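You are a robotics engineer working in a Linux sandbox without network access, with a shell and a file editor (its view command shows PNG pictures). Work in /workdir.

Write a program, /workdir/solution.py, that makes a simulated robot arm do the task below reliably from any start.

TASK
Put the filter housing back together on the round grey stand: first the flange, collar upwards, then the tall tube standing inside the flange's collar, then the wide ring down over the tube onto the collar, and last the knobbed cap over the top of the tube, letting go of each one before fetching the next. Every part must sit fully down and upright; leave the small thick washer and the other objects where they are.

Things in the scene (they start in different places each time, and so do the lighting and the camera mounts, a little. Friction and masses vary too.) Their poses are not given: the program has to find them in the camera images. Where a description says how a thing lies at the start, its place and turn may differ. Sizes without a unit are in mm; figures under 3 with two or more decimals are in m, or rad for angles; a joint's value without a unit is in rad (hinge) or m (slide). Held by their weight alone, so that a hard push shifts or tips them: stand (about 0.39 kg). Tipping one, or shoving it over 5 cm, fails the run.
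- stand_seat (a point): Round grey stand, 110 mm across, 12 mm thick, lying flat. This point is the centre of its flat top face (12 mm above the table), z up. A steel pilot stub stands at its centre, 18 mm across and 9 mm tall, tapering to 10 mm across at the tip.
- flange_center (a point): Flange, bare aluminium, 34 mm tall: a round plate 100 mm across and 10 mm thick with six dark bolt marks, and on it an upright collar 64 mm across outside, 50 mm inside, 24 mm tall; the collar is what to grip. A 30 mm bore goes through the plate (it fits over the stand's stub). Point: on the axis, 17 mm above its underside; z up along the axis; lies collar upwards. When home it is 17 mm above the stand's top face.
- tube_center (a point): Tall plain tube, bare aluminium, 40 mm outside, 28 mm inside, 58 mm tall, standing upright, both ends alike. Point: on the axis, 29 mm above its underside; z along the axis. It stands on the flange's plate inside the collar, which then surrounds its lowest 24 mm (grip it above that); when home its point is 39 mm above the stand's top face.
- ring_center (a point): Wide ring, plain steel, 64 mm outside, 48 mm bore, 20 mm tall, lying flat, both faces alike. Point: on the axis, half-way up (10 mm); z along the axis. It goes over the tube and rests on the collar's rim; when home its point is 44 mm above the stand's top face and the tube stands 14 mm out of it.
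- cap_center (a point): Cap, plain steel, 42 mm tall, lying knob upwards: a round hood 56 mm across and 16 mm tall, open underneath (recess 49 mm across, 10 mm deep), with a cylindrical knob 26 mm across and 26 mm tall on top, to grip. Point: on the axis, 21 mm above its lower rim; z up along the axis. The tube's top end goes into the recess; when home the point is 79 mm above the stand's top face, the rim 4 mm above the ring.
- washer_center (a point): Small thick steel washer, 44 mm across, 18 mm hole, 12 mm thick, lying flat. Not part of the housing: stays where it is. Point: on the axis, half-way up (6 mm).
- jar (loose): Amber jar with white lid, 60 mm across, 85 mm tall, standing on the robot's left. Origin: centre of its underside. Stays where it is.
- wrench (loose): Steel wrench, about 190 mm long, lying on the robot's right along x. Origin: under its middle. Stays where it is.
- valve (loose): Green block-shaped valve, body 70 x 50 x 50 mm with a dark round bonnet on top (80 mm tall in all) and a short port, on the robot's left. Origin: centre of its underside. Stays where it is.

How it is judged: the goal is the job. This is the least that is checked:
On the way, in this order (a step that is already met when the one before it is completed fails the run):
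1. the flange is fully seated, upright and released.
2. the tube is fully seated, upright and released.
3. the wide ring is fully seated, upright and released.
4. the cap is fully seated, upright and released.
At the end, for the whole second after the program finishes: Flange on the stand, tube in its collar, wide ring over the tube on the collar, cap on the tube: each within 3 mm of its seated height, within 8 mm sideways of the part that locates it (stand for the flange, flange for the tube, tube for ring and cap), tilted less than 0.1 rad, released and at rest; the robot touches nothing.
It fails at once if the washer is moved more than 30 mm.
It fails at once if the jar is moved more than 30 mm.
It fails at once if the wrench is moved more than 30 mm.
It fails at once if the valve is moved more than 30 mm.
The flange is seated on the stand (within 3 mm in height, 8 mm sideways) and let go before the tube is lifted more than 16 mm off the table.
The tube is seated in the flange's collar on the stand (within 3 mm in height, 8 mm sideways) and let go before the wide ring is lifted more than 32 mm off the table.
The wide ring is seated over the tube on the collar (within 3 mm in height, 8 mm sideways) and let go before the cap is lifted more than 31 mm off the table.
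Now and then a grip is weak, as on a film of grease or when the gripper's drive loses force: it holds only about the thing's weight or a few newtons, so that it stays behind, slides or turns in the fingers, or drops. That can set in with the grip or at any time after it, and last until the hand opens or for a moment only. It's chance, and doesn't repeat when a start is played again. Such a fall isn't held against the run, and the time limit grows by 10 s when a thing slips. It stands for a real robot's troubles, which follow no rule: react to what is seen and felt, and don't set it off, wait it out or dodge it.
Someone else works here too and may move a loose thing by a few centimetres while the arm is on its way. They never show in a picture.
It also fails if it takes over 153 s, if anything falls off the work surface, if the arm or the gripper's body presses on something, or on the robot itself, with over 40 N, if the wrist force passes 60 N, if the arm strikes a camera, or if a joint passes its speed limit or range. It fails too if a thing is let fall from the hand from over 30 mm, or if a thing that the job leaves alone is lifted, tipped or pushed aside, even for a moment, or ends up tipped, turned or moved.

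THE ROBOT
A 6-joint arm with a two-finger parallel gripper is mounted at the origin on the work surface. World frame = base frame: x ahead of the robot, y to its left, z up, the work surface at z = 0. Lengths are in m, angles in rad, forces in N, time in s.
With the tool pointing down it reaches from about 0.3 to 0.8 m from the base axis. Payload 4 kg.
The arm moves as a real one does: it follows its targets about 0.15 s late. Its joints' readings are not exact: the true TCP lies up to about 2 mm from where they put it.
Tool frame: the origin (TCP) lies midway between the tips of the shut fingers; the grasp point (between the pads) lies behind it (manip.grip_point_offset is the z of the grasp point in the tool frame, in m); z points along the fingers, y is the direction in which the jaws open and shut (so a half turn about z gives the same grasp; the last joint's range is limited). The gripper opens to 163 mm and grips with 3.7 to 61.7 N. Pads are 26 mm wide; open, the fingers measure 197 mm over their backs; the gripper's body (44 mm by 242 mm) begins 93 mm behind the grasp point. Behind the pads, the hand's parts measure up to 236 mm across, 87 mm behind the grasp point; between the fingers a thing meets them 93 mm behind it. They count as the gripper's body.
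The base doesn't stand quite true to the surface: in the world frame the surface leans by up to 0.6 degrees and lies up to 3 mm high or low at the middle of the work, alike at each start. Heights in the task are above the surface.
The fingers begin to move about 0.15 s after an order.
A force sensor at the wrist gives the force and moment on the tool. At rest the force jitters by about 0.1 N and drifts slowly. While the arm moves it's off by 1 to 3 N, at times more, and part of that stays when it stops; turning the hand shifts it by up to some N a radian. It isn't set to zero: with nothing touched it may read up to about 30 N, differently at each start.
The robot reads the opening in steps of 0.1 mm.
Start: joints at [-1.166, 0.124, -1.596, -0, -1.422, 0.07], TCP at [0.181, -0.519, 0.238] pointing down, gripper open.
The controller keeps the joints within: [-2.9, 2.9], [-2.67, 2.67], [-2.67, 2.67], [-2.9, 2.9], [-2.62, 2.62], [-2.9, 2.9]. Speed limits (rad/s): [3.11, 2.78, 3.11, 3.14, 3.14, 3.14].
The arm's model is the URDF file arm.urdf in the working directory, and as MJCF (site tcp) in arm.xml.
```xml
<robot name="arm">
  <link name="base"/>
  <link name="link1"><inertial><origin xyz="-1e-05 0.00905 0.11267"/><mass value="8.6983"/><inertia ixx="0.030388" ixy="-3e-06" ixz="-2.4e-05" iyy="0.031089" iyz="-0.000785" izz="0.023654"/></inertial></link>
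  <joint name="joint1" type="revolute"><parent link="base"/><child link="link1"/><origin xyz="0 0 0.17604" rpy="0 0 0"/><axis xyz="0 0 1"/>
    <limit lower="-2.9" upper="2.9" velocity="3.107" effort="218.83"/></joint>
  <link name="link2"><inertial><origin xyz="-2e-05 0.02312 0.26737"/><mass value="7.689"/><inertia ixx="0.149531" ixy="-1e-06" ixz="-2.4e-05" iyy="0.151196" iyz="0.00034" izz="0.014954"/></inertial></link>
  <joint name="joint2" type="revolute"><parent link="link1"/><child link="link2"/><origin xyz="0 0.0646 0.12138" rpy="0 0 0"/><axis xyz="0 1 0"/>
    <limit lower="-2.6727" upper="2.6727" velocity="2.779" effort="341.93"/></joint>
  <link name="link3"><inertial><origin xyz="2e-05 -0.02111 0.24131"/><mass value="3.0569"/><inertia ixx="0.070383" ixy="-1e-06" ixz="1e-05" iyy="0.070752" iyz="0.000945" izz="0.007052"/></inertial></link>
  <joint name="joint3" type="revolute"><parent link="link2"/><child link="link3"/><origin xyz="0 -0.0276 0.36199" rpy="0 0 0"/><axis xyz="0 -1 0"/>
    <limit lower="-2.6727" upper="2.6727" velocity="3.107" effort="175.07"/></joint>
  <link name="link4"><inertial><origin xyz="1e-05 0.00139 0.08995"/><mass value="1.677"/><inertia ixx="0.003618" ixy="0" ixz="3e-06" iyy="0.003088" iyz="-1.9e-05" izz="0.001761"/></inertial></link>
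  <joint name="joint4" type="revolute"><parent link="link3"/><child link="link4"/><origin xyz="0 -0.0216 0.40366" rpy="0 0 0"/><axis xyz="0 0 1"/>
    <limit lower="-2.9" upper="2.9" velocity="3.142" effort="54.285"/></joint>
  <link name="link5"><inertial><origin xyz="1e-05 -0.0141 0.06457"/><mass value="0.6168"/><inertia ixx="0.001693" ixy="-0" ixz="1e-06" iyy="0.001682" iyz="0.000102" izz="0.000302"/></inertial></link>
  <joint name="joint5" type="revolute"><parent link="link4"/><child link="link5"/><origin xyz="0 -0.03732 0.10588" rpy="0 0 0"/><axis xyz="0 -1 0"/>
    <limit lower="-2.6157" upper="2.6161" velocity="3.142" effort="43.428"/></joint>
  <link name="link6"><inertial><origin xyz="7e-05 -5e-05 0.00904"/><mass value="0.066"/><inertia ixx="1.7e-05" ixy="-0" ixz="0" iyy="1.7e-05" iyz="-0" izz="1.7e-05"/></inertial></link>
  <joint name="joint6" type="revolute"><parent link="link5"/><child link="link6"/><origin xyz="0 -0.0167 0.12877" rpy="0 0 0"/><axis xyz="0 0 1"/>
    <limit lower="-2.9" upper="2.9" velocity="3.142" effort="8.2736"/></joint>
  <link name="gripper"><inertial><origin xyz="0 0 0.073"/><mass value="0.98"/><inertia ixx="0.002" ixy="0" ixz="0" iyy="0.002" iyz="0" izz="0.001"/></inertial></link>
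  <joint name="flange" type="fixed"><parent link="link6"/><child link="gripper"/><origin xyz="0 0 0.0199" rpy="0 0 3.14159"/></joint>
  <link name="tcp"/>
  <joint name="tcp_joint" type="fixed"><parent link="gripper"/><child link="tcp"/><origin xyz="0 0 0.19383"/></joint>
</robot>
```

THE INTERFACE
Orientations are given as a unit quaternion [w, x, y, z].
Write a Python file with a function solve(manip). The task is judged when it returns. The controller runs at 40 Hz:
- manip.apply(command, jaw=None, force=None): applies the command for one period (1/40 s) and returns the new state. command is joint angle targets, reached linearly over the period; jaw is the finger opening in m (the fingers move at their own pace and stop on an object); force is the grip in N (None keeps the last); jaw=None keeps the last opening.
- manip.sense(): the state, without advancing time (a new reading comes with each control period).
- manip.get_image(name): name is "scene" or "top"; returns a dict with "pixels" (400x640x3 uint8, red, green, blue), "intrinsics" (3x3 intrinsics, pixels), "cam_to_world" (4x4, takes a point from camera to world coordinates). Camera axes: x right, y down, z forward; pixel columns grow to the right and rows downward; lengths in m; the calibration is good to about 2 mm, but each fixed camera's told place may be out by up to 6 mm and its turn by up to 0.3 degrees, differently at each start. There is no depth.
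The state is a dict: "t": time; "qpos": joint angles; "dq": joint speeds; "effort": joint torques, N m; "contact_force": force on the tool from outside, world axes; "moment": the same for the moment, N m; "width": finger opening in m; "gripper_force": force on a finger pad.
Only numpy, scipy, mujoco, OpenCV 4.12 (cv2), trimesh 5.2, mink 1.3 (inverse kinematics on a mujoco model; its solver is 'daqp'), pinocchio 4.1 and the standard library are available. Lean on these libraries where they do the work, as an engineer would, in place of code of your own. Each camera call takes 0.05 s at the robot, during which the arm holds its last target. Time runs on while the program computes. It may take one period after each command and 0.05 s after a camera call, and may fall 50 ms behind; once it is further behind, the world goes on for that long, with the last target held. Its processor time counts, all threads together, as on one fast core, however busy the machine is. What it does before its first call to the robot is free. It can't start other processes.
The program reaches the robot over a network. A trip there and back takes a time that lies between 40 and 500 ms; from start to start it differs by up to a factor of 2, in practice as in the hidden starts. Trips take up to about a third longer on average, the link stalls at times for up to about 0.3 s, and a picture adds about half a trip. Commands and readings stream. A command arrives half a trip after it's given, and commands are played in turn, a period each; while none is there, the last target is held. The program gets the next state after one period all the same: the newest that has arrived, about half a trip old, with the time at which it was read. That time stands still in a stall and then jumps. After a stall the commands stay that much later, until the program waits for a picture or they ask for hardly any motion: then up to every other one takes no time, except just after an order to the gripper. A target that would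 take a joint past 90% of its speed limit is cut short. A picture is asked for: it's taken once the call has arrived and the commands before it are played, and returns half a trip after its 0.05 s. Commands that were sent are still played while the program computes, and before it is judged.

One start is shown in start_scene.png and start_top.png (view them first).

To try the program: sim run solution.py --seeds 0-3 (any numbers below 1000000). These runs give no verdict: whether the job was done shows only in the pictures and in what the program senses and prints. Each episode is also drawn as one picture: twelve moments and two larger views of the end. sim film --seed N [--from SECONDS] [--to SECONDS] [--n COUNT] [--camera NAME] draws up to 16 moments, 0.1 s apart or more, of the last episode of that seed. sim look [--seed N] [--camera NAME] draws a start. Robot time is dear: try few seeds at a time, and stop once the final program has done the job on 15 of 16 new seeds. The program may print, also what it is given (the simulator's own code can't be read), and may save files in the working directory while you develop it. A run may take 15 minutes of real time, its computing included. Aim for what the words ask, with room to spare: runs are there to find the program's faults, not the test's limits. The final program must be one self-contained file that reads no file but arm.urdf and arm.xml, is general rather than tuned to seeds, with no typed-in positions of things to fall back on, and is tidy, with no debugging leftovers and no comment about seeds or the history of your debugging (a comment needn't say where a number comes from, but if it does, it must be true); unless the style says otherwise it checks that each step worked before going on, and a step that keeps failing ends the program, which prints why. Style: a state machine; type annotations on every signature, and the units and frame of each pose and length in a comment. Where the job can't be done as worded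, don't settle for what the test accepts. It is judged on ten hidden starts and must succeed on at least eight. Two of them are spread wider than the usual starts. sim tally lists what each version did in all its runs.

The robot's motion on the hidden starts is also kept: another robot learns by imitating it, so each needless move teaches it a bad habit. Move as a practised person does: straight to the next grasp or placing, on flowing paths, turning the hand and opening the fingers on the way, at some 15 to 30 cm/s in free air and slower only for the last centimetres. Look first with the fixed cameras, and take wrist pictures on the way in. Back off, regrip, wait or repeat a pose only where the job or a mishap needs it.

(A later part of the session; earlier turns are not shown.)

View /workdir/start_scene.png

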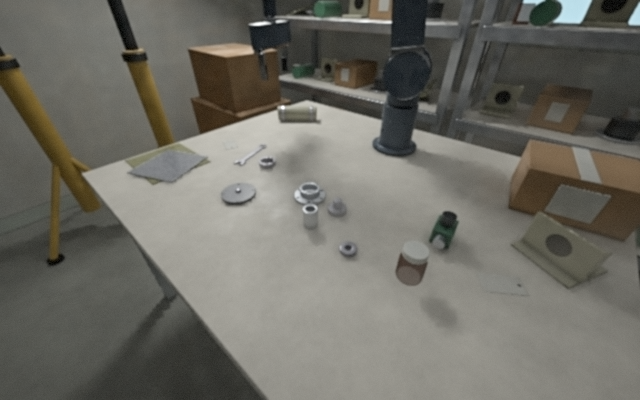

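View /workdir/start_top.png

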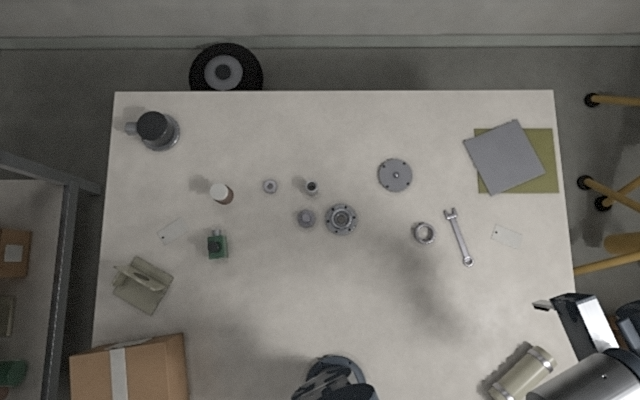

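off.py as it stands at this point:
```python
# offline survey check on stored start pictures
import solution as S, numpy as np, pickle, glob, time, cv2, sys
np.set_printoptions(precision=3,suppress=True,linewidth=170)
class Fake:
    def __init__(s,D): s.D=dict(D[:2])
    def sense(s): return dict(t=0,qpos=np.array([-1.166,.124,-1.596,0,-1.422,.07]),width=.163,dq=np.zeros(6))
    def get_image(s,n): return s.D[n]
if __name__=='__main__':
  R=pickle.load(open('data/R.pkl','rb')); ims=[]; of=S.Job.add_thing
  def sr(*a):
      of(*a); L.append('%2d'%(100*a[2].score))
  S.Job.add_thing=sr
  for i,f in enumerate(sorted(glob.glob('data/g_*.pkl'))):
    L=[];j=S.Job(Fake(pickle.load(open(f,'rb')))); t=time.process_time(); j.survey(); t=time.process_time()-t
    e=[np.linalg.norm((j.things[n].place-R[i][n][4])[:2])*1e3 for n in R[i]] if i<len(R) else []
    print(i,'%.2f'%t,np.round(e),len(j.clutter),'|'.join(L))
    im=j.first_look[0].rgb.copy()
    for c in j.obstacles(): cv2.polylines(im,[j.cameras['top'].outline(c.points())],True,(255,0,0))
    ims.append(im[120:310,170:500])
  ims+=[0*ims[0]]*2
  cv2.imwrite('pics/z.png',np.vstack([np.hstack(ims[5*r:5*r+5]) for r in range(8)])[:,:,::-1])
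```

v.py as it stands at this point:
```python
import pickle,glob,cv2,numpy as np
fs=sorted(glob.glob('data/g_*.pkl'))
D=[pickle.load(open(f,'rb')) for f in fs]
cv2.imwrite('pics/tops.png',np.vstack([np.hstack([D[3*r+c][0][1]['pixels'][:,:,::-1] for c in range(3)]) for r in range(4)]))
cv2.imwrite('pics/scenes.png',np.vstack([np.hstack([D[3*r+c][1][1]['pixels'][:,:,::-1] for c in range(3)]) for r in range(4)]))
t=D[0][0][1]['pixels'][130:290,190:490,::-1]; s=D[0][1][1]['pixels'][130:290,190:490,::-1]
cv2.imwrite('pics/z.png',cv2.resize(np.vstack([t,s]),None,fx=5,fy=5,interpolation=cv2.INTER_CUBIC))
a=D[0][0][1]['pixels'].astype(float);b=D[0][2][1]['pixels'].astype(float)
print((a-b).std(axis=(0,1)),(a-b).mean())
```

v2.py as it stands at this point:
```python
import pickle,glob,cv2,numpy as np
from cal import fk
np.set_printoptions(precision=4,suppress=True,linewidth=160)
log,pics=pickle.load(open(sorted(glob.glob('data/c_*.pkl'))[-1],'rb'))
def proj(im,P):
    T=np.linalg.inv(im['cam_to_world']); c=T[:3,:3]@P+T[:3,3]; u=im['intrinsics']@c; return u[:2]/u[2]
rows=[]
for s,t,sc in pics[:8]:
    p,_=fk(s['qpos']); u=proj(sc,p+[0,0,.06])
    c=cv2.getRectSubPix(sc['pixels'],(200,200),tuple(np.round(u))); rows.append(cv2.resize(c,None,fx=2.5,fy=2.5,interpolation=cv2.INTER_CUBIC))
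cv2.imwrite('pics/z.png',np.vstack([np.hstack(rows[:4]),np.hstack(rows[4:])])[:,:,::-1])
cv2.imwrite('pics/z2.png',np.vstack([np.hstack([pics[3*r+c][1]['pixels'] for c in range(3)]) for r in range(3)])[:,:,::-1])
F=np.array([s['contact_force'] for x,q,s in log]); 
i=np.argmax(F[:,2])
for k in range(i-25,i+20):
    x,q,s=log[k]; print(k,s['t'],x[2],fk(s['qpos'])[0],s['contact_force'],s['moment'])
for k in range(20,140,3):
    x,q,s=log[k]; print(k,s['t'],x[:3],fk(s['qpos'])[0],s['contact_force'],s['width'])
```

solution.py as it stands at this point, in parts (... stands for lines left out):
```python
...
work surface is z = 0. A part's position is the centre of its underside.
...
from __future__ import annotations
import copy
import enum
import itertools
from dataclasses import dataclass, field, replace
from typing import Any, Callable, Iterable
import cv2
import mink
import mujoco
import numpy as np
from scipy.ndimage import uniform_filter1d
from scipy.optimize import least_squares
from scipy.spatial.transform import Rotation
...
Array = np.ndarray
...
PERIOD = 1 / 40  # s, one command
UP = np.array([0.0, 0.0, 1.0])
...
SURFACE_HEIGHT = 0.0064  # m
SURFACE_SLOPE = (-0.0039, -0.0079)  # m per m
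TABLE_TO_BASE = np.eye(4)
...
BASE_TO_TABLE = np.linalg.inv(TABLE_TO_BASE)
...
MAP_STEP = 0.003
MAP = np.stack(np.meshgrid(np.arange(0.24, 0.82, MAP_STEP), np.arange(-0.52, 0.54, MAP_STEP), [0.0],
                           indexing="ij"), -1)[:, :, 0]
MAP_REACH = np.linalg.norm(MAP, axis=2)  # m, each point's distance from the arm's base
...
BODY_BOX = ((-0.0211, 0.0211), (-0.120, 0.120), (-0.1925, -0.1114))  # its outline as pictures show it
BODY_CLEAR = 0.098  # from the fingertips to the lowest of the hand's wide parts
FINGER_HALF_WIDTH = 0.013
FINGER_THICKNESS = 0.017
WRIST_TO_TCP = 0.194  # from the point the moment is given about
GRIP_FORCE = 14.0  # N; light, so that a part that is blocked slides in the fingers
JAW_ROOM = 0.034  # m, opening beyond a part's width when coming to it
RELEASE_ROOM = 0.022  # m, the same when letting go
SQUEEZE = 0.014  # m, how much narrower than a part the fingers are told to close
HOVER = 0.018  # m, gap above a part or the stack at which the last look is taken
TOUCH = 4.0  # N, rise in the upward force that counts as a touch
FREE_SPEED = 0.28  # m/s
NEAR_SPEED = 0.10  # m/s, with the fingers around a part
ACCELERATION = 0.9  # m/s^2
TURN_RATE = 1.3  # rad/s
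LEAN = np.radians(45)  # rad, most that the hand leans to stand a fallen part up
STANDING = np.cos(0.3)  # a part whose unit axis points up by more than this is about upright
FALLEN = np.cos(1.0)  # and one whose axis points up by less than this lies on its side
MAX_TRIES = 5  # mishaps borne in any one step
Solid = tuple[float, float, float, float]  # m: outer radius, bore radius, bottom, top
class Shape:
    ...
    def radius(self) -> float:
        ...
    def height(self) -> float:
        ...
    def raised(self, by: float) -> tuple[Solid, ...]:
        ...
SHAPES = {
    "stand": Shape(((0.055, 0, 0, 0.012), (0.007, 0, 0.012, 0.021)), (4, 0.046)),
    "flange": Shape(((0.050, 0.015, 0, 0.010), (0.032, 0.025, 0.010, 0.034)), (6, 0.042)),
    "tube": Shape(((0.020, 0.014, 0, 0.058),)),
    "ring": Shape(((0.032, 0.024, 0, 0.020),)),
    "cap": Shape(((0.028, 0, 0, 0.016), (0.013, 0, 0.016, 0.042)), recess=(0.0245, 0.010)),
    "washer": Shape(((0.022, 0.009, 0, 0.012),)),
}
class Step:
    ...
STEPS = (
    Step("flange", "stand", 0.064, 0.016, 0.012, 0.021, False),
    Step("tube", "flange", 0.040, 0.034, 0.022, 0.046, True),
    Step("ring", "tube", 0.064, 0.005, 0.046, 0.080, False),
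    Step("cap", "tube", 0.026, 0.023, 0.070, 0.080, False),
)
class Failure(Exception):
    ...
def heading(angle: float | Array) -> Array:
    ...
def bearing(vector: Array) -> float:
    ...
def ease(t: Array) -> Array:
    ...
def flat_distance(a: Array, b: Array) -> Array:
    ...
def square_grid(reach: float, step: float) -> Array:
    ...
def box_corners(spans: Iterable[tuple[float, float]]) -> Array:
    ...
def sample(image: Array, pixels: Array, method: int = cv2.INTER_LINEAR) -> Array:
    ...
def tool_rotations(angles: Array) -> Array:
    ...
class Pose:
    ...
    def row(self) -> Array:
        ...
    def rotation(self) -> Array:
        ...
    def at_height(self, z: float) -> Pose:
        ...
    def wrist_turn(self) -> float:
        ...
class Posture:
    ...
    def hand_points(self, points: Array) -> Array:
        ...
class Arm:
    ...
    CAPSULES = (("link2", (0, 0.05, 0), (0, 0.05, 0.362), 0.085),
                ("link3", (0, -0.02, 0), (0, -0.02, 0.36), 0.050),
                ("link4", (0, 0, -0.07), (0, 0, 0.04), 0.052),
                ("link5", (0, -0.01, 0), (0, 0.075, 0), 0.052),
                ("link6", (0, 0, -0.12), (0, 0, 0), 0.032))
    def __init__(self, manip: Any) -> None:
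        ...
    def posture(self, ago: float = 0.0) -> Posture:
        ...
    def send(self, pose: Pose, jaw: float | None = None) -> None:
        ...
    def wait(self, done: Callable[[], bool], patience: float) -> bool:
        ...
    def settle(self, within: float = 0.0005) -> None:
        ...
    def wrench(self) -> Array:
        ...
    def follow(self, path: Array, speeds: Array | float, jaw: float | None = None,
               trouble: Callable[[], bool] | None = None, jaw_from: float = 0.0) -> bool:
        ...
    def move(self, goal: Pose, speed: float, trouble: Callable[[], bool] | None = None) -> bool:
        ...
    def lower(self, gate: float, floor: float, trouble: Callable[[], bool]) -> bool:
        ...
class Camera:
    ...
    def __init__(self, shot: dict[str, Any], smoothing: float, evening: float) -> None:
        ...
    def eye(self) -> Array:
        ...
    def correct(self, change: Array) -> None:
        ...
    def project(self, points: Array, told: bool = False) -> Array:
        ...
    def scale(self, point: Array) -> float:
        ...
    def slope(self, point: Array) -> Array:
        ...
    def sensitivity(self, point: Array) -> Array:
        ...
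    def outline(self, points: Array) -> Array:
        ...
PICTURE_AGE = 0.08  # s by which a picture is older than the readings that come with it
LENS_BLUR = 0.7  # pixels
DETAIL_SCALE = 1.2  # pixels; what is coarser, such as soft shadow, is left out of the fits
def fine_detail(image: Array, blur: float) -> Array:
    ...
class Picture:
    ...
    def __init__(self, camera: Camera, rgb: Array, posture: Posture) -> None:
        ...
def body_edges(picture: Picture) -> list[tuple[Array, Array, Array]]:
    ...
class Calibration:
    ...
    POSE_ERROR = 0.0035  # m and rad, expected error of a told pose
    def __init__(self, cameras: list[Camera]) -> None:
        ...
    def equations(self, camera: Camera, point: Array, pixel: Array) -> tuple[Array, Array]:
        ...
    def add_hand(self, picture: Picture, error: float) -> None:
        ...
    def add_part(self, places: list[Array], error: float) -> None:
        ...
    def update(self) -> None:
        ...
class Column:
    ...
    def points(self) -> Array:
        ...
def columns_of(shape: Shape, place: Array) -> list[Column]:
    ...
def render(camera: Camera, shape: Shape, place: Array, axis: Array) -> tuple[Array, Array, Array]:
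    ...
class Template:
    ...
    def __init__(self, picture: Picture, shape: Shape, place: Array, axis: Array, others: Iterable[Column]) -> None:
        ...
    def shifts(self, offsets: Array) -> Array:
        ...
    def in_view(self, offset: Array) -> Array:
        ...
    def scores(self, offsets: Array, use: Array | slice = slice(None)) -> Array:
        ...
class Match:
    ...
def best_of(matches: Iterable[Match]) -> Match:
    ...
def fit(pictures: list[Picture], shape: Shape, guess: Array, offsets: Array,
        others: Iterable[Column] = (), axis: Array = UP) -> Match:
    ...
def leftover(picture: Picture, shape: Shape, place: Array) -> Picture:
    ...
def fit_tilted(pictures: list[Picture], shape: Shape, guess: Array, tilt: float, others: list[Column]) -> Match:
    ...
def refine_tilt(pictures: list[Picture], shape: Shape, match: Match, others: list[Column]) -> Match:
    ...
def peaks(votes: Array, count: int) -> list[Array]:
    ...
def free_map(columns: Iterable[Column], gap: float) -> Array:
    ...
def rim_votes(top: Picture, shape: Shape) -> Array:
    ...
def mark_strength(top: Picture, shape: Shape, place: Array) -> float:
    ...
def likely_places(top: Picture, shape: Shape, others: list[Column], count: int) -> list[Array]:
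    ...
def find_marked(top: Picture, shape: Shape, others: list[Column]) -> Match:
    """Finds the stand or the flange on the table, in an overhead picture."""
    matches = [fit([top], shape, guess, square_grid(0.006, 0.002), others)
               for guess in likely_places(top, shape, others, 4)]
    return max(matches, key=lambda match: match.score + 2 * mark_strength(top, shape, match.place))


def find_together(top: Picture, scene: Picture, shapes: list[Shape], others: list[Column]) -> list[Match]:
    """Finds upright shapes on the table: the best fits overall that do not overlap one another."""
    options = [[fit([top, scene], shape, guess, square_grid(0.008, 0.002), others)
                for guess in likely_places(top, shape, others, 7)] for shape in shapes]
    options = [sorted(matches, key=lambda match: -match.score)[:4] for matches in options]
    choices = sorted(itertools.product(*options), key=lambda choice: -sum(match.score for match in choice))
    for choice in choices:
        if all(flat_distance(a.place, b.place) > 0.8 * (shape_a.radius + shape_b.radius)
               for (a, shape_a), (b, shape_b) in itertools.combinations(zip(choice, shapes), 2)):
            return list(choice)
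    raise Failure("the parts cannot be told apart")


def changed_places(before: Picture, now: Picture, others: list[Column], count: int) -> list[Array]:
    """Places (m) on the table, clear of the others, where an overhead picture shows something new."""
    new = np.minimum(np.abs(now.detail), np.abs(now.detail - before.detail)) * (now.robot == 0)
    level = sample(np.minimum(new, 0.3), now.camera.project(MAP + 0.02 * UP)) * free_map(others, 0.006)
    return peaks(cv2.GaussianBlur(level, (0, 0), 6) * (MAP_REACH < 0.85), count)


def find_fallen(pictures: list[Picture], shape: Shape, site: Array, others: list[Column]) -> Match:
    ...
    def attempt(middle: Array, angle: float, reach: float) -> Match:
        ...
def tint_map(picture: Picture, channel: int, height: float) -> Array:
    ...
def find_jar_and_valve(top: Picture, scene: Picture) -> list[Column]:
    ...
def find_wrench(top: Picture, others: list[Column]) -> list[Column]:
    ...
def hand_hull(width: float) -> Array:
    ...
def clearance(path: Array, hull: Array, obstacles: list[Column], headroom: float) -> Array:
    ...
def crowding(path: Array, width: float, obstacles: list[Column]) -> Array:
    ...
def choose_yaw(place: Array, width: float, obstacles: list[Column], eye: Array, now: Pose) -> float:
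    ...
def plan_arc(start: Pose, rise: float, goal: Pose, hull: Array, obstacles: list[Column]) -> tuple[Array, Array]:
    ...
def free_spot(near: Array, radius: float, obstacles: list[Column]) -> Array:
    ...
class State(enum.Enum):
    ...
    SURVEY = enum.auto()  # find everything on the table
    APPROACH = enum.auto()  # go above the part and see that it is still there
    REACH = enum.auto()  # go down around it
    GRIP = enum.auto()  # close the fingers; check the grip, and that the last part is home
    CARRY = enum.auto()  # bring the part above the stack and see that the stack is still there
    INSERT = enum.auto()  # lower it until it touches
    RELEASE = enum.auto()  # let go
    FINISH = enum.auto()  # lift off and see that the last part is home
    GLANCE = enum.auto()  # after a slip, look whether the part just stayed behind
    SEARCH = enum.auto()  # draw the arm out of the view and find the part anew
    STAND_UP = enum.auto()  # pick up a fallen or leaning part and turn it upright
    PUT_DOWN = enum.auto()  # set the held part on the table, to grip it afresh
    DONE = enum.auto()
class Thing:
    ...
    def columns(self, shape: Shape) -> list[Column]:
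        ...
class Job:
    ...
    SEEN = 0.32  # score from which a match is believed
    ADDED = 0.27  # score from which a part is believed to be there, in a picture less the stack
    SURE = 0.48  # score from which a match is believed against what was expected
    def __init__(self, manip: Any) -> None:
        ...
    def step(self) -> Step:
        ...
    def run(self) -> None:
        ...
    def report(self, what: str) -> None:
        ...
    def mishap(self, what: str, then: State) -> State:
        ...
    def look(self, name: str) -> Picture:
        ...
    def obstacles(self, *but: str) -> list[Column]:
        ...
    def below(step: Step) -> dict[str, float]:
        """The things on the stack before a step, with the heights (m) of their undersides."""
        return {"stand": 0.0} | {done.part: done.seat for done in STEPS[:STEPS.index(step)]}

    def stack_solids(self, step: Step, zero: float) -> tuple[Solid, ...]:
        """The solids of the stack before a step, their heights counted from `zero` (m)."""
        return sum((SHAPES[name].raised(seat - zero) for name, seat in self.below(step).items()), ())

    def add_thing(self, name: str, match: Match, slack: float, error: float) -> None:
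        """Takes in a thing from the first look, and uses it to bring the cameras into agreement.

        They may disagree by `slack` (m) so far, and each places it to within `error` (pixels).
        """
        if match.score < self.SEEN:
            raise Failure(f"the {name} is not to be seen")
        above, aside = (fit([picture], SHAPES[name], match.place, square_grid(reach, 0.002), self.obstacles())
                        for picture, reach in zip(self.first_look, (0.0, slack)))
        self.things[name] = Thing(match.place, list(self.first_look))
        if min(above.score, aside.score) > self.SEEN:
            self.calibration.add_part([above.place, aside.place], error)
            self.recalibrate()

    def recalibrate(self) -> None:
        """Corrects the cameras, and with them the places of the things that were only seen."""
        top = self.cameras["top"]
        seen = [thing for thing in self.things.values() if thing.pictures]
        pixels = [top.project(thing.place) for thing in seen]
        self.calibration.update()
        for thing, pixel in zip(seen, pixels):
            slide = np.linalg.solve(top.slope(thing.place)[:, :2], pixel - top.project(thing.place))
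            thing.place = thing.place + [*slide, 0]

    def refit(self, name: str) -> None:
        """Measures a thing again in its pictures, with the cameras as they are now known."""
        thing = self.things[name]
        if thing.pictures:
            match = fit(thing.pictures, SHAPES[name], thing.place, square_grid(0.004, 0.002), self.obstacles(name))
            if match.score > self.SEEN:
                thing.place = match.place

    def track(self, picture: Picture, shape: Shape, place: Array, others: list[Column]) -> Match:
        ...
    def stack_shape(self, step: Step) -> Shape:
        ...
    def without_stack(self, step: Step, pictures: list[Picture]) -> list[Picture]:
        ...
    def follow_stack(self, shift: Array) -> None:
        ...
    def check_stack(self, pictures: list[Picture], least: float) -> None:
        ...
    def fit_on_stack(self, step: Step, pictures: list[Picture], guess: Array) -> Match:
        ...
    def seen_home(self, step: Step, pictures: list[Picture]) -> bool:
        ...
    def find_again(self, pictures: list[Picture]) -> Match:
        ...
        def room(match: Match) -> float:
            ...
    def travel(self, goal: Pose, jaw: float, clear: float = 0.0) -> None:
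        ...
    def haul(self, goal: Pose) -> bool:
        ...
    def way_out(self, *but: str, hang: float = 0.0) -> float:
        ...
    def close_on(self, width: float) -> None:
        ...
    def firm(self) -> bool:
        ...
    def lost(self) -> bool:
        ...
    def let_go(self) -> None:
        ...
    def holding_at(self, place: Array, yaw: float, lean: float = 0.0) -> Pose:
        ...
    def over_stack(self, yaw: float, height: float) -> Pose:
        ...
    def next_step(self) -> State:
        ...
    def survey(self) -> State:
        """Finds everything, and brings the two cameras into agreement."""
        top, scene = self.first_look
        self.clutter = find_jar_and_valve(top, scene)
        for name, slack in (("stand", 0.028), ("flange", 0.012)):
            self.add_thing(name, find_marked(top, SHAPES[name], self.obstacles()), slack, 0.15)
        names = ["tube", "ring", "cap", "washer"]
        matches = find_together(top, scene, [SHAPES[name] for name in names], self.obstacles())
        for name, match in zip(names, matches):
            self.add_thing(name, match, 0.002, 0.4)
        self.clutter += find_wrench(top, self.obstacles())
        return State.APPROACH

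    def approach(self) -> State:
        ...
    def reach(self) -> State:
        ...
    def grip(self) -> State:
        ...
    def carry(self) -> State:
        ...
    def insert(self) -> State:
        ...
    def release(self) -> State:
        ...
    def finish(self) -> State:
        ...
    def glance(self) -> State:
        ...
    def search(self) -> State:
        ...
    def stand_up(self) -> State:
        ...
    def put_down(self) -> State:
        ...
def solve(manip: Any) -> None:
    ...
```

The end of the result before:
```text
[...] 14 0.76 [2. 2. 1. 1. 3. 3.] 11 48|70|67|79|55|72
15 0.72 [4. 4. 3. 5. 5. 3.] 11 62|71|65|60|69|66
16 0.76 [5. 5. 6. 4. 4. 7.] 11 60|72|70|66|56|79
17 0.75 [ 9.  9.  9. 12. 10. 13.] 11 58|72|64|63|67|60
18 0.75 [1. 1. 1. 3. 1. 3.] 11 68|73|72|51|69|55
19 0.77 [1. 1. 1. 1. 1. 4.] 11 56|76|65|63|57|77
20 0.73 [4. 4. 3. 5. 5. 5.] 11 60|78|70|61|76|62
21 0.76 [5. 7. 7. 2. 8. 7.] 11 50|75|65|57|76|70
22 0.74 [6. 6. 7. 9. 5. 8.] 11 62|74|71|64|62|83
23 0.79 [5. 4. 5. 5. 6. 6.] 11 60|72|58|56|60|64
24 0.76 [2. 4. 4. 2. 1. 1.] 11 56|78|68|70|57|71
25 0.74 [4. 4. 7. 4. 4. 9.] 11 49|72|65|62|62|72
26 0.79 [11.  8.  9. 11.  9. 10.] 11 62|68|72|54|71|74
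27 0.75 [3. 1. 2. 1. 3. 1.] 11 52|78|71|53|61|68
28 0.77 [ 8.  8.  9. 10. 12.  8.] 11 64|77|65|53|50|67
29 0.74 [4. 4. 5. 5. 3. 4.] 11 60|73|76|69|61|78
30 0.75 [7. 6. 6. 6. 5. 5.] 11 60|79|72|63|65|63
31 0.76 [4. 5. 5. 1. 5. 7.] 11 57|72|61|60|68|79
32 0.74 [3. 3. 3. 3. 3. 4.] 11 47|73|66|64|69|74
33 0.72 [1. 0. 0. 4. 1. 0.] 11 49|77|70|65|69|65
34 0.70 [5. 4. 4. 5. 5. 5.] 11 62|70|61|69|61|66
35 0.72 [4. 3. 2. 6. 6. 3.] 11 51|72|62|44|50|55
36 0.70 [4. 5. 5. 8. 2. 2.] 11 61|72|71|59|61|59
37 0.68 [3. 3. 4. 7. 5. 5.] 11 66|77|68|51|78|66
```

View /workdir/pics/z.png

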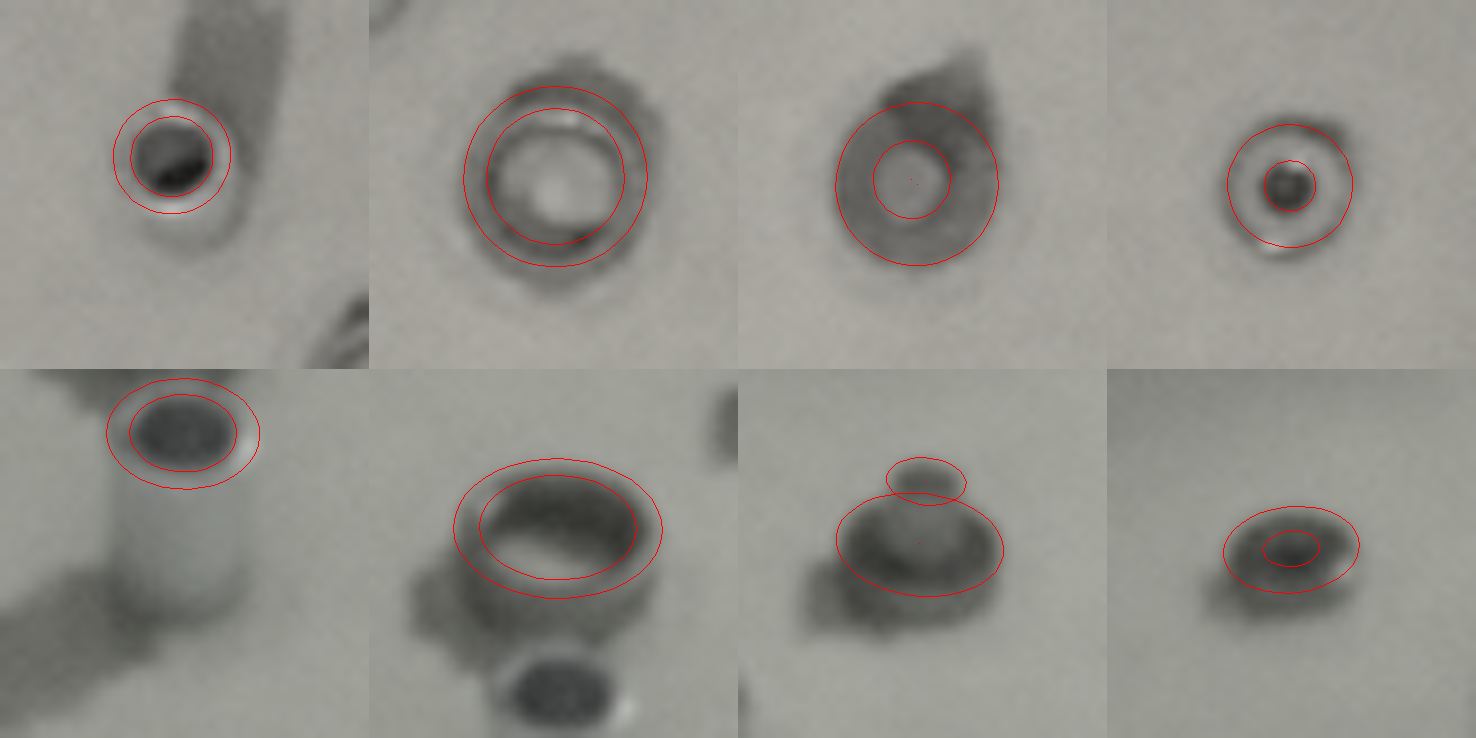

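```bash
cd /workdir && export OPENBLAS_NUM_THREADS=1; cp solution.py v2.py; python - <<'E'
s=open('solution.py').read()
a=s.index('def find_together'); b=s.index('def changed_places')
s=s[:a]+'''def find_together(top: Picture, scene: Picture, shapes: list[Shape], others: list[Column]) -> list[list[Match]]:
    """Finds upright shapes on the table: the best fits overall that do not overlap one another.

    For each shape it gives the match in either picture, as the cameras need not quite agree.
    """
    options = []
    for shape in shapes:
        above = [fit([top], shape, guess, square_grid(0.008, 0.002), others)
                 for guess in likely_places(top, shape, others, 8)]
        options.append([[match, fit([scene], shape, match.place, square_grid(0.012, 0.002), others)]
                        for match in sorted(above, key=lambda match: -match.score)[:5]])
    choices = sorted(itertools.product(*options), key=lambda choice: -sum(a.score + b.score for a, b in choice))
    for choice in choices:
        if all(flat_distance(a[0].place, b[0].place) > 0.8 * (shape_a.radius + shape_b.radius)
               for (a, shape_a), (b, shape_b) in itertools.combinations(zip(choice, shapes), 2)):
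            return list(choice)
    raise Failure("the parts cannot be told apart")


'''+s[b:]
a=s.index('    def add_thing'); b=s.index('    def recalibrate')
s=s[:a]+'''    def add_thing(self, name: str, above: Match, aside: Match, error: float) -> None:
        """Takes in a thing from its matches in the first two pictures, each good to `error` (pixels)."""
        if max(above.score, aside.score) < self.SEEN:
            raise Failure(f"the {name} is not to be seen")
        self.things[name] = Thing(above.place, list(self.first_look))
        if min(above.score, aside.score) > self.SEEN:
            self.calibration.add_part([above.place, aside.place], error)

'''+s[b:]
a=s.index('        for name, slack in (("stand"'); b=s.index('        self.clutter += find_wrench')
s=s[:a]+'''        for name, slack in (("stand", 0.028), ("flange", 0.012)):  # m, how far the cameras may disagree
            above = find_marked(top, SHAPES[name], self.obstacles())
            aside = fit([scene], SHAPES[name], above.place, square_grid(slack, 0.002), self.obstacles())
            self.add_thing(name, above, aside, 0.2)
            self.recalibrate()
        errors = {"tube": 0.4, "ring": 1.0, "cap": 0.4, "washer": 0.4}  # pixels; the ring shows least clearly
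        found = find_together(top, scene, [SHAPES[name] for name in errors], self.obstacles())
        for name, (above, aside) in zip(errors, found):
            self.add_thing(name, above, aside, errors[name])
        self.recalibrate()
        for name in errors:
            self.refit(name)
'''+s[b:]
s=s.replace("thing.place, square_grid(0.004, 0.002), self.obstacles(name))","thing.place, square_grid(0.006, 0.002), self.obstacles(name))")
open('solution.py','w').write(s)
E
cat > off2.py <<'E'
import solution as S, v2, numpy as np, pickle, glob, time, cv2, sys, itertools
from off import Fake
starts=[pickle.load(open(f,'rb')) for f in sorted(glob.glob('data/g_*.pkl')+glob.glob('data/h_*.pkl'))]+[[p[:2] for p in pickle.load(open(f,'rb'))['pics'][:2]] for f in sorted(glob.glob('data/r_*.pkl'))]
seen=set(); ims=[]
op=itertools.product
for i,D in enumerate(starts):
    k=D[0][1]['cam_to_world'][0,3]
    if k in seen: continue
    seen.add(k)
    opts=[]
    class I:
        combinations=itertools.combinations
        def product(*o):
            if len(o)==4 and isinstance(o[0][0],list): opts[:]=o
            return op(*o)
    S.itertools=I
    j=S.Job(Fake(D)); t=time.process_time(); j.survey(); t=time.process_time()-t
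    names=["tube","ring","cap","washer"]
    ok=[c for c in op(*opts) if all(S.flat_distance(a[0].place,b[0].place)>.8*(S.SHAPES[m].radius+S.SHAPES[n].radius) for (a,m),(b,n) in itertools.combinations(zip(c,names),2))]
    sc=lambda c:sum(a.score+b.score for a,b in c); ok.sort(key=lambda c:-sc(c))
    alt=[c for c in ok if any(S.flat_distance(a[0].place,b[0].place)>.015 for a,b in zip(c,ok[0]))]
    js=[S.fit(j.first_look,S.SHAPES[n],j.things[n].place,np.zeros((1,3)),j.obstacles(n)).score for n in j.things]
    o=v2.Job(Fake(D))
    try: o.survey(); e=[round(1e3*np.linalg.norm(o.things[n].place-j.things[n].place),1) for n in j.things]
    except v2.Failure: e=[]
    print(i,'%.2f'%t,'margin %.2f'%(sc(ok[0])-sc(alt[0]) if alt else 9),'top',[int(100*a.score) for a,b in ok[0]],'rank',[[x is c for x in o_].index(True) for c,o_ in zip(ok[0],opts)],'joint',[int(100*x) for x in js],'vs old',np.array(e))
    im=j.first_look[0].rgb.copy()
    for c in j.obstacles(): cv2.polylines(im,[j.cameras['top'].outline(c.points())],True,(255,0,0))
    for n in j.things: cv2.putText(im,n[0],tuple(j.cameras['top'].project(j.things[n].place).astype(int)+10),0,.4,(0,0,255))
    ims.append(im[120:310,170:500])
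ims=ims[-30:]; ims+=[0*ims[0]]*(-len(ims)%5)
cv2.imwrite('pics/z.png',np.vstack([np.hstack(ims[r:r+5]) for r in range(0,len(ims),5)])[:,:,::-1])
E
python off2.py
```

```text
0 0.73 margin 0.63 top [81, 58, 55, 68] rank [0, 0, 2, 0] joint [60, 65, 64, 54, 60, 66] vs old [1.2 0.9 1.7 0.6 1.  0.4]
1 0.76 margin 0.35 top [82, 54, 57, 56] rank [0, 0, 1, 0] joint [63, 67, 69, 61, 59, 63] vs old [1.  0.3 0.9 0.9 1.  0.9]
2 0.68 margin 0.47 top [78, 45, 68, 57] rank [0, 2, 0, 0] joint [62, 62, 65, 53, 71, 64] vs old [0.7 0.4 0.1 1.  1.7 1.5]
3 0.75 margin 0.44 top [86, 42, 68, 70] rank [0, 1, 1, 0] joint [67, 71, 67, 57, 74, 72] vs old [0.5 0.4 1.1 0.8 1.3 1.8]
4 0.75 margin 0.28 top [74, 37, 48, 44] rank [0, 2, 1, 1] joint [67, 60, 62, 42, 55, 56] vs old [0.2 0.4 0.7 0.9 1.5 0.9]
5 0.76 margin 0.55 top [72, 63, 52, 63] rank [0, 0, 2, 0] joint [60, 66, 72, 68, 62, 66] vs old [0.3 0.2 0.4 0.7 0.5 1.4]
6 0.72 margin 0.77 top [75, 57, 75, 78] rank [0, 0, 0, 0] joint [72, 69, 75, 67, 74, 82] vs old [1.1 1.2 1.9 0.9 1.4 1.6]
7 0.79 margin 0.63 top [83, 52, 72, 77] rank [0, 0, 1, 0] joint [67, 67, 68, 62, 69, 75] vs old [0.3 0.1 0.3 0.8 0.6 0.7]
8 0.76 margin 0.56 top [67, 41, 59, 64] rank [0, 1, 0, 0] joint [65, 68, 74, 56, 65, 68] vs old [0.8 0.3 1.6 2.  1.1 1.2]
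9 0.75 margin 0.46 top [76, 73, 63, 64] rank [0, 0, 0, 0] joint [66, 61, 60, 61, 62, 66] vs old [0.6 0.7 0.7 1.2 0.3 1.5]
10 0.73 margin 0.43 top [83, 37, 59, 62] rank [0, 1, 1, 0] joint [57, 66, 59, 45, 63, 60] vs old [0.9 0.7 1.5 0.8 0.5 1.2]
11 0.75 margin 0.74 top [72, 48, 62, 72] rank [0, 0, 1, 0] joint [65, 69, 74, 60, 62, 80] vs old [0.6 0.5 1.3 0.4 0.3 1.6]
12 0.81 margin 0.79 top [82, 68, 71, 90] rank [0, 0, 1, 0] joint [63, 75, 71, 58, 66, 84] vs old [1.3 0.9 1.3 1.7 1.5 1.2]
13 0.73 margin 0.59 top [77, 57, 63, 73] rank [0, 0, 1, 0] joint [64, 70, 64, 56, 59, 71] vs old [0.8 1.2 1.3 0.6 0.8 1. ]
14 0.66 margin 0.52 top [77, 83, 55, 75] rank [0, 0, 2, 0] joint [60, 67, 67, 78, 54, 71] vs old [0.4 0.3 0.9 0.2 1.1 1. ]
15 0.72 margin 0.30 top [72, 67, 66, 61] rank [0, 0, 0, 0] joint [68, 66, 64, 61, 69, 67] vs old [0.6 1.4 1.2 0.8 1.3 1.4]
16 0.66 margin 0.73 top [74, 54, 49, 82] rank [0, 0, 1, 0] joint [65, 70, 70, 66, 54, 79] vs old [0.8 1.2 1.1 2.1 1.1 0.4]
17 0.68 margin 0.42 top [76, 62, 67, 61] rank [0, 0, 1, 0] joint [61, 66, 63, 63, 67, 61] vs old [1.8 1.4 2.5 1.6 1.6 1.8]
18 0.68 margin 0.40 top [72, 48, 68, 39] rank [0, 0, 0, 2] joint [66, 63, 72, 52, 67, 55] vs old [1.1 1.1 1.  1.7 1.9 1.7]
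19 0.69 margin 0.59 top [77, 45, 59, 66] rank [0, 1, 1, 0] joint [63, 77, 71, 59, 58, 75] vs old [0.7 0.2 1.5 1.3 0.9 1.5]
20 0.70 margin 0.41 top [77, 49, 77, 59] rank [0, 0, 0, 0] joint [66, 66, 72, 61, 75, 61] vs old [0.7 1.  1.2 3.2 1.7 1.3]
21 0.66 margin 0.49 top [74, 45, 78, 69] rank [0, 0, 0, 0] joint [63, 65, 64, 57, 75, 70] vs old [0.5 0.7 0.8 1.3 0.6 0.1]
22 0.66 margin 0.70 top [85, 81, 57, 90] rank [0, 0, 2, 0] joint [63, 67, 71, 72, 63, 82] vs old [0.5 0.4 0.4 0.7 0.9 0.4]
23 0.72 margin 0.42 top [68, 47, 75, 54] rank [0, 0, 0, 0] joint [63, 63, 58, 57, 59, 65] vs old [0.3 0.5 1.9 1.8 0.6 0.7]
24 0.70 margin 0.60 top [81, 85, 56, 76] rank [0, 0, 2, 0] joint [66, 64, 68, 71, 58, 71] vs old [0.3 0.8 0.5 1.2 0.3 1.4]
25 0.77 margin 0.57 top [75, 63, 73, 74] rank [0, 0, 0, 0] joint [59, 63, 64, 62, 63, 73] vs old [0.4 0.6 0.8 0.5 0.5 0.8]
26 0.82 margin 0.47 top [70, 34, 70, 68] rank [0, 3, 0, 0] joint [64, 72, 70, 54, 70, 71] vs old [1.8 1.2 1.4 1.4 0.4 1.5]
27 0.75 margin 0.44 top [88, 61, 58, 76] rank [0, 0, 1, 0] joint [60, 65, 70, 53, 61, 69] vs old [1.1 0.9 1.1 0.7 1.3 1.6]
28 0.77 margin 0.65 top [73, 66, 56, 67] rank [0, 0, 2, 0] joint [69, 75, 66, 58, 55, 70] vs old [0.6 0.7 2.1 0.8 2.7 1.3]
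29 0.69 margin 0.86 top [77, 54, 63, 71] rank [0, 0, 1, 0] joint [67, 76, 75, 68, 63, 79] vs old [0.8 0.7 0.6 0.6 3.7 2.1]
30 0.72 margin 0.57 top [78, 61, 51, 58] rank [0, 0, 1, 1] joint [66, 68, 72, 63, 62, 62] vs old [1.1 1.3 0.8 1.1 1.2 0.9]
31 0.72 margin 0.77 top [82, 58, 58, 85] rank [0, 0, 1, 0] joint [66, 65, 59, 59, 68, 81] vs old [0.7 0.5 0.6 1.  1.4 0.8]
32 0.77 margin 0.54 top [79, 54, 63, 67] rank [0, 0, 1, 0] joint [64, 70, 68, 65, 67, 76] vs old [0.6 0.9 0.3 0.9 1.  0.9]
33 0.79 margin 0.35 top [82, 70, 71, 59] rank [0, 0, 0, 2] joint [59, 67, 70, 66, 69, 63] vs old [0.3 0.7 0.5 0.9 0.9 0.4]
34 0.73 margin 0.37 top [71, 79, 64, 67] rank [0, 0, 1, 0] joint [66, 64, 61, 68, 59, 64] vs old [0.7 0.6 1.1 0.5 0.9 1. ]
35 0.72 margin 0.36 top [76, 27, 39, 48] rank [0, 2, 1, 1] joint [60, 63, 62, 43, 49, 55] vs old [0.9 0.4 1.5 1.8 1.2 2. ]
36 0.72 margin 0.39 top [82, 67, 51, 54] rank [0, 0, 2, 1] joint [63, 67, 70, 57, 60, 60] vs old [1.9 1.8 2.2 2.3 2.1 2.6]
37 0.68 margin 0.45 top [82, 56, 84, 73] rank [0, 0, 0, 0] joint [70, 70, 68, 53, 77, 71] vs old [0.5 0.7 0.9 0.3 0.3 0.2]
41 0.71 margin 0.64 top [70, 55, 56, 75] rank [0, 0, 1, 0] joint [66, 71, 68, 54, 64, 72] vs old [0.6 0.6 1.5 0.4 0.5 1.8]
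42 0.71 margin 0.50 top [71, 79, 67, 70] rank [0, 0, 0, 0] joint [66, 67, 61, 76, 65, 71] vs old [0.4 0.3 0.8 0.5 0.8 0.3]
44 0.72 margin 0.71 top [81, 58, 52, 68] rank [0, 0, 1, 0] joint [64, 67, 66, 59, 61, 68] vs old [0.6 0.5 0.2 0.6 0.6 0.8]
46 0.67 margin 0.50 top [83, 64, 75, 64] rank [0, 0, 0, 0] joint [70, 64, 74, 57, 73, 71] vs old [0.9 1.  0.9 0.6 1.5 0.7]
49 0.71 margin 0.63 top [78, 52, 61, 84] rank [0, 0, 1, 0] joint [68, 74, 71, 56, 64, 86] vs old [0.3 0.5 0.7 0.4 1.7 1.1]
52 0.74 margin 0.42 top [74, 41, 52, 68] rank [0, 0, 1, 0] joint [66, 58, 64, 46, 57, 61] vs old []
54 0.70 margin 0.48 top [79, 47, 54, 52] rank [0, 0, 1, 0] joint [63, 64, 60, 51, 60, 62] vs old [0.2 0.  1.4 0.3 0.7 0.5]
56 0.70 margin 0.51 top [84, 55, 68, 68] rank [0, 0, 1, 0] joint [68, 73, 73, 60, 66, 74] vs old [0.4 0.4 0.6 0.7 0.5 0.5]
```

```bash
cd /workdir && export OPENBLAS_NUM_THREADS=1; python - <<'E'
s=open('solution.py').read()
s=s.replace('''        options.append([[match, fit([scene], shape, match.place, square_grid(0.012, 0.002), others)]
                        for match in sorted(above, key=lambda match: -match.score)[:5]])
''','''        pairs = [[match, fit([scene], shape, match.place, square_grid(0.012, 0.002), others)] for match in above]
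        options.append(sorted(pairs, key=lambda pair: -pair[0].score - pair[1].score)[:5])
''')
open('solution.py','w').write(s)
s=open('off2.py').read()
s=s.replace("    im=j.first_look[0]","    ALL.append([j.things[n].place[:2] for n in j.things]+[j.clutter[k].base[:2] for k in (0,1,6)]); RK.append([int(np.argmin([S.flat_distance(g,j.things[n].place) for g in S.likely_places(j.first_look[0],S.SHAPES[n],j.clutter[:2]+(j.obstacles(*list(j.things)[2:])[11:] if n in names else []),20)])) for n in j.things])\n    im=j.first_look[0]").replace("seen=set();","ALL=[];RK=[];seen=set();")
s+="ALL=np.array(ALL);print(ALL.min(0).T,ALL.max(0).T,sep='\\n');print(np.sort(np.array(RK),0)[-6:])\n"
open('off2.py','w').write(s)
E
python off2.py | cut -c1-110 | tail -24
```

View /workdir/pics/z.png

```text
32 0.83 margin 0.54 top [79, 54, 63, 67] rank [0, 0, 0, 0] joint [64, 70, 68, 65, 67, 76] vs old [0.6 0.9 0.3 
33 0.84 margin 0.35 top [82, 70, 71, 59] rank [0, 0, 0, 0] joint [59, 67, 70, 66, 69, 63] vs old [0.3 0.7 0.5 
34 0.79 margin 0.37 top [71, 79, 64, 67] rank [0, 0, 0, 0] joint [66, 64, 61, 68, 59, 64] vs old [0.7 0.6 1.1 
35 0.80 margin 0.36 top [76, 27, 39, 48] rank [0, 0, 1, 0] joint [60, 63, 62, 43, 49, 55] vs old [0.9 0.4 1.5 
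36 0.80 margin 0.39 top [82, 67, 51, 54] rank [0, 0, 0, 0] joint [63, 67, 70, 57, 60, 60] vs old [1.9 1.8 2.2 
37 0.76 margin 0.40 top [82, 56, 84, 73] rank [0, 0, 0, 0] joint [70, 70, 68, 53, 77, 71] vs old [0.5 0.7 0.9 
41 0.80 margin 0.64 top [70, 55, 56, 75] rank [0, 0, 0, 0] joint [66, 71, 68, 54, 64, 72] vs old [0.6 0.6 1.5 
42 0.80 margin 0.50 top [71, 79, 67, 70] rank [0, 0, 0, 0] joint [66, 67, 61, 76, 65, 71] vs old [0.4 0.3 0.8 
44 0.85 margin 0.62 top [81, 58, 52, 68] rank [0, 0, 0, 0] joint [64, 67, 66, 59, 61, 68] vs old [0.6 0.5 0.2 
46 0.84 margin 0.50 top [83, 64, 75, 64] rank [0, 0, 0, 0] joint [70, 64, 74, 57, 73, 71] vs old [0.9 1.  0.9 
49 0.84 margin 0.63 top [78, 52, 61, 84] rank [0, 0, 0, 0] joint [68, 74, 71, 56, 64, 86] vs old [0.3 0.5 0.7 
52 0.78 margin 0.35 top [74, 41, 52, 68] rank [0, 0, 0, 0] joint [66, 58, 64, 46, 57, 61] vs old []
54 0.83 margin 0.38 top [79, 47, 54, 52] rank [0, 0, 0, 0] joint [63, 64, 60, 51, 60, 62] vs old [0.2 0.  1.4 
56 0.84 margin 0.51 top [84, 55, 68, 68] rank [0, 0, 0, 0] joint [68, 73, 73, 60, 66, 74] vs old [0.4 0.4 0.6 
[[ 0.323  0.381  0.381  0.366  0.339  0.382  0.534  0.402  0.459]
 [-0.304 -0.33  -0.323 -0.338 -0.316 -0.256  0.332  0.338 -0.46 ]]
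[[ 0.705  0.706  0.715  0.685  0.711  0.688  0.654  0.495  0.651]
 [ 0.32   0.347  0.291  0.308  0.326  0.275  0.427  0.437 -0.37 ]]
[[1 0 1 1 3 2]
 [1 0 1 1 3 2]
 [1 1 1 1 3 2]
 [1 1 1 1 4 2]
 [1 1 1 1 4 2]
 [1 1 2 2 5 3]]
```

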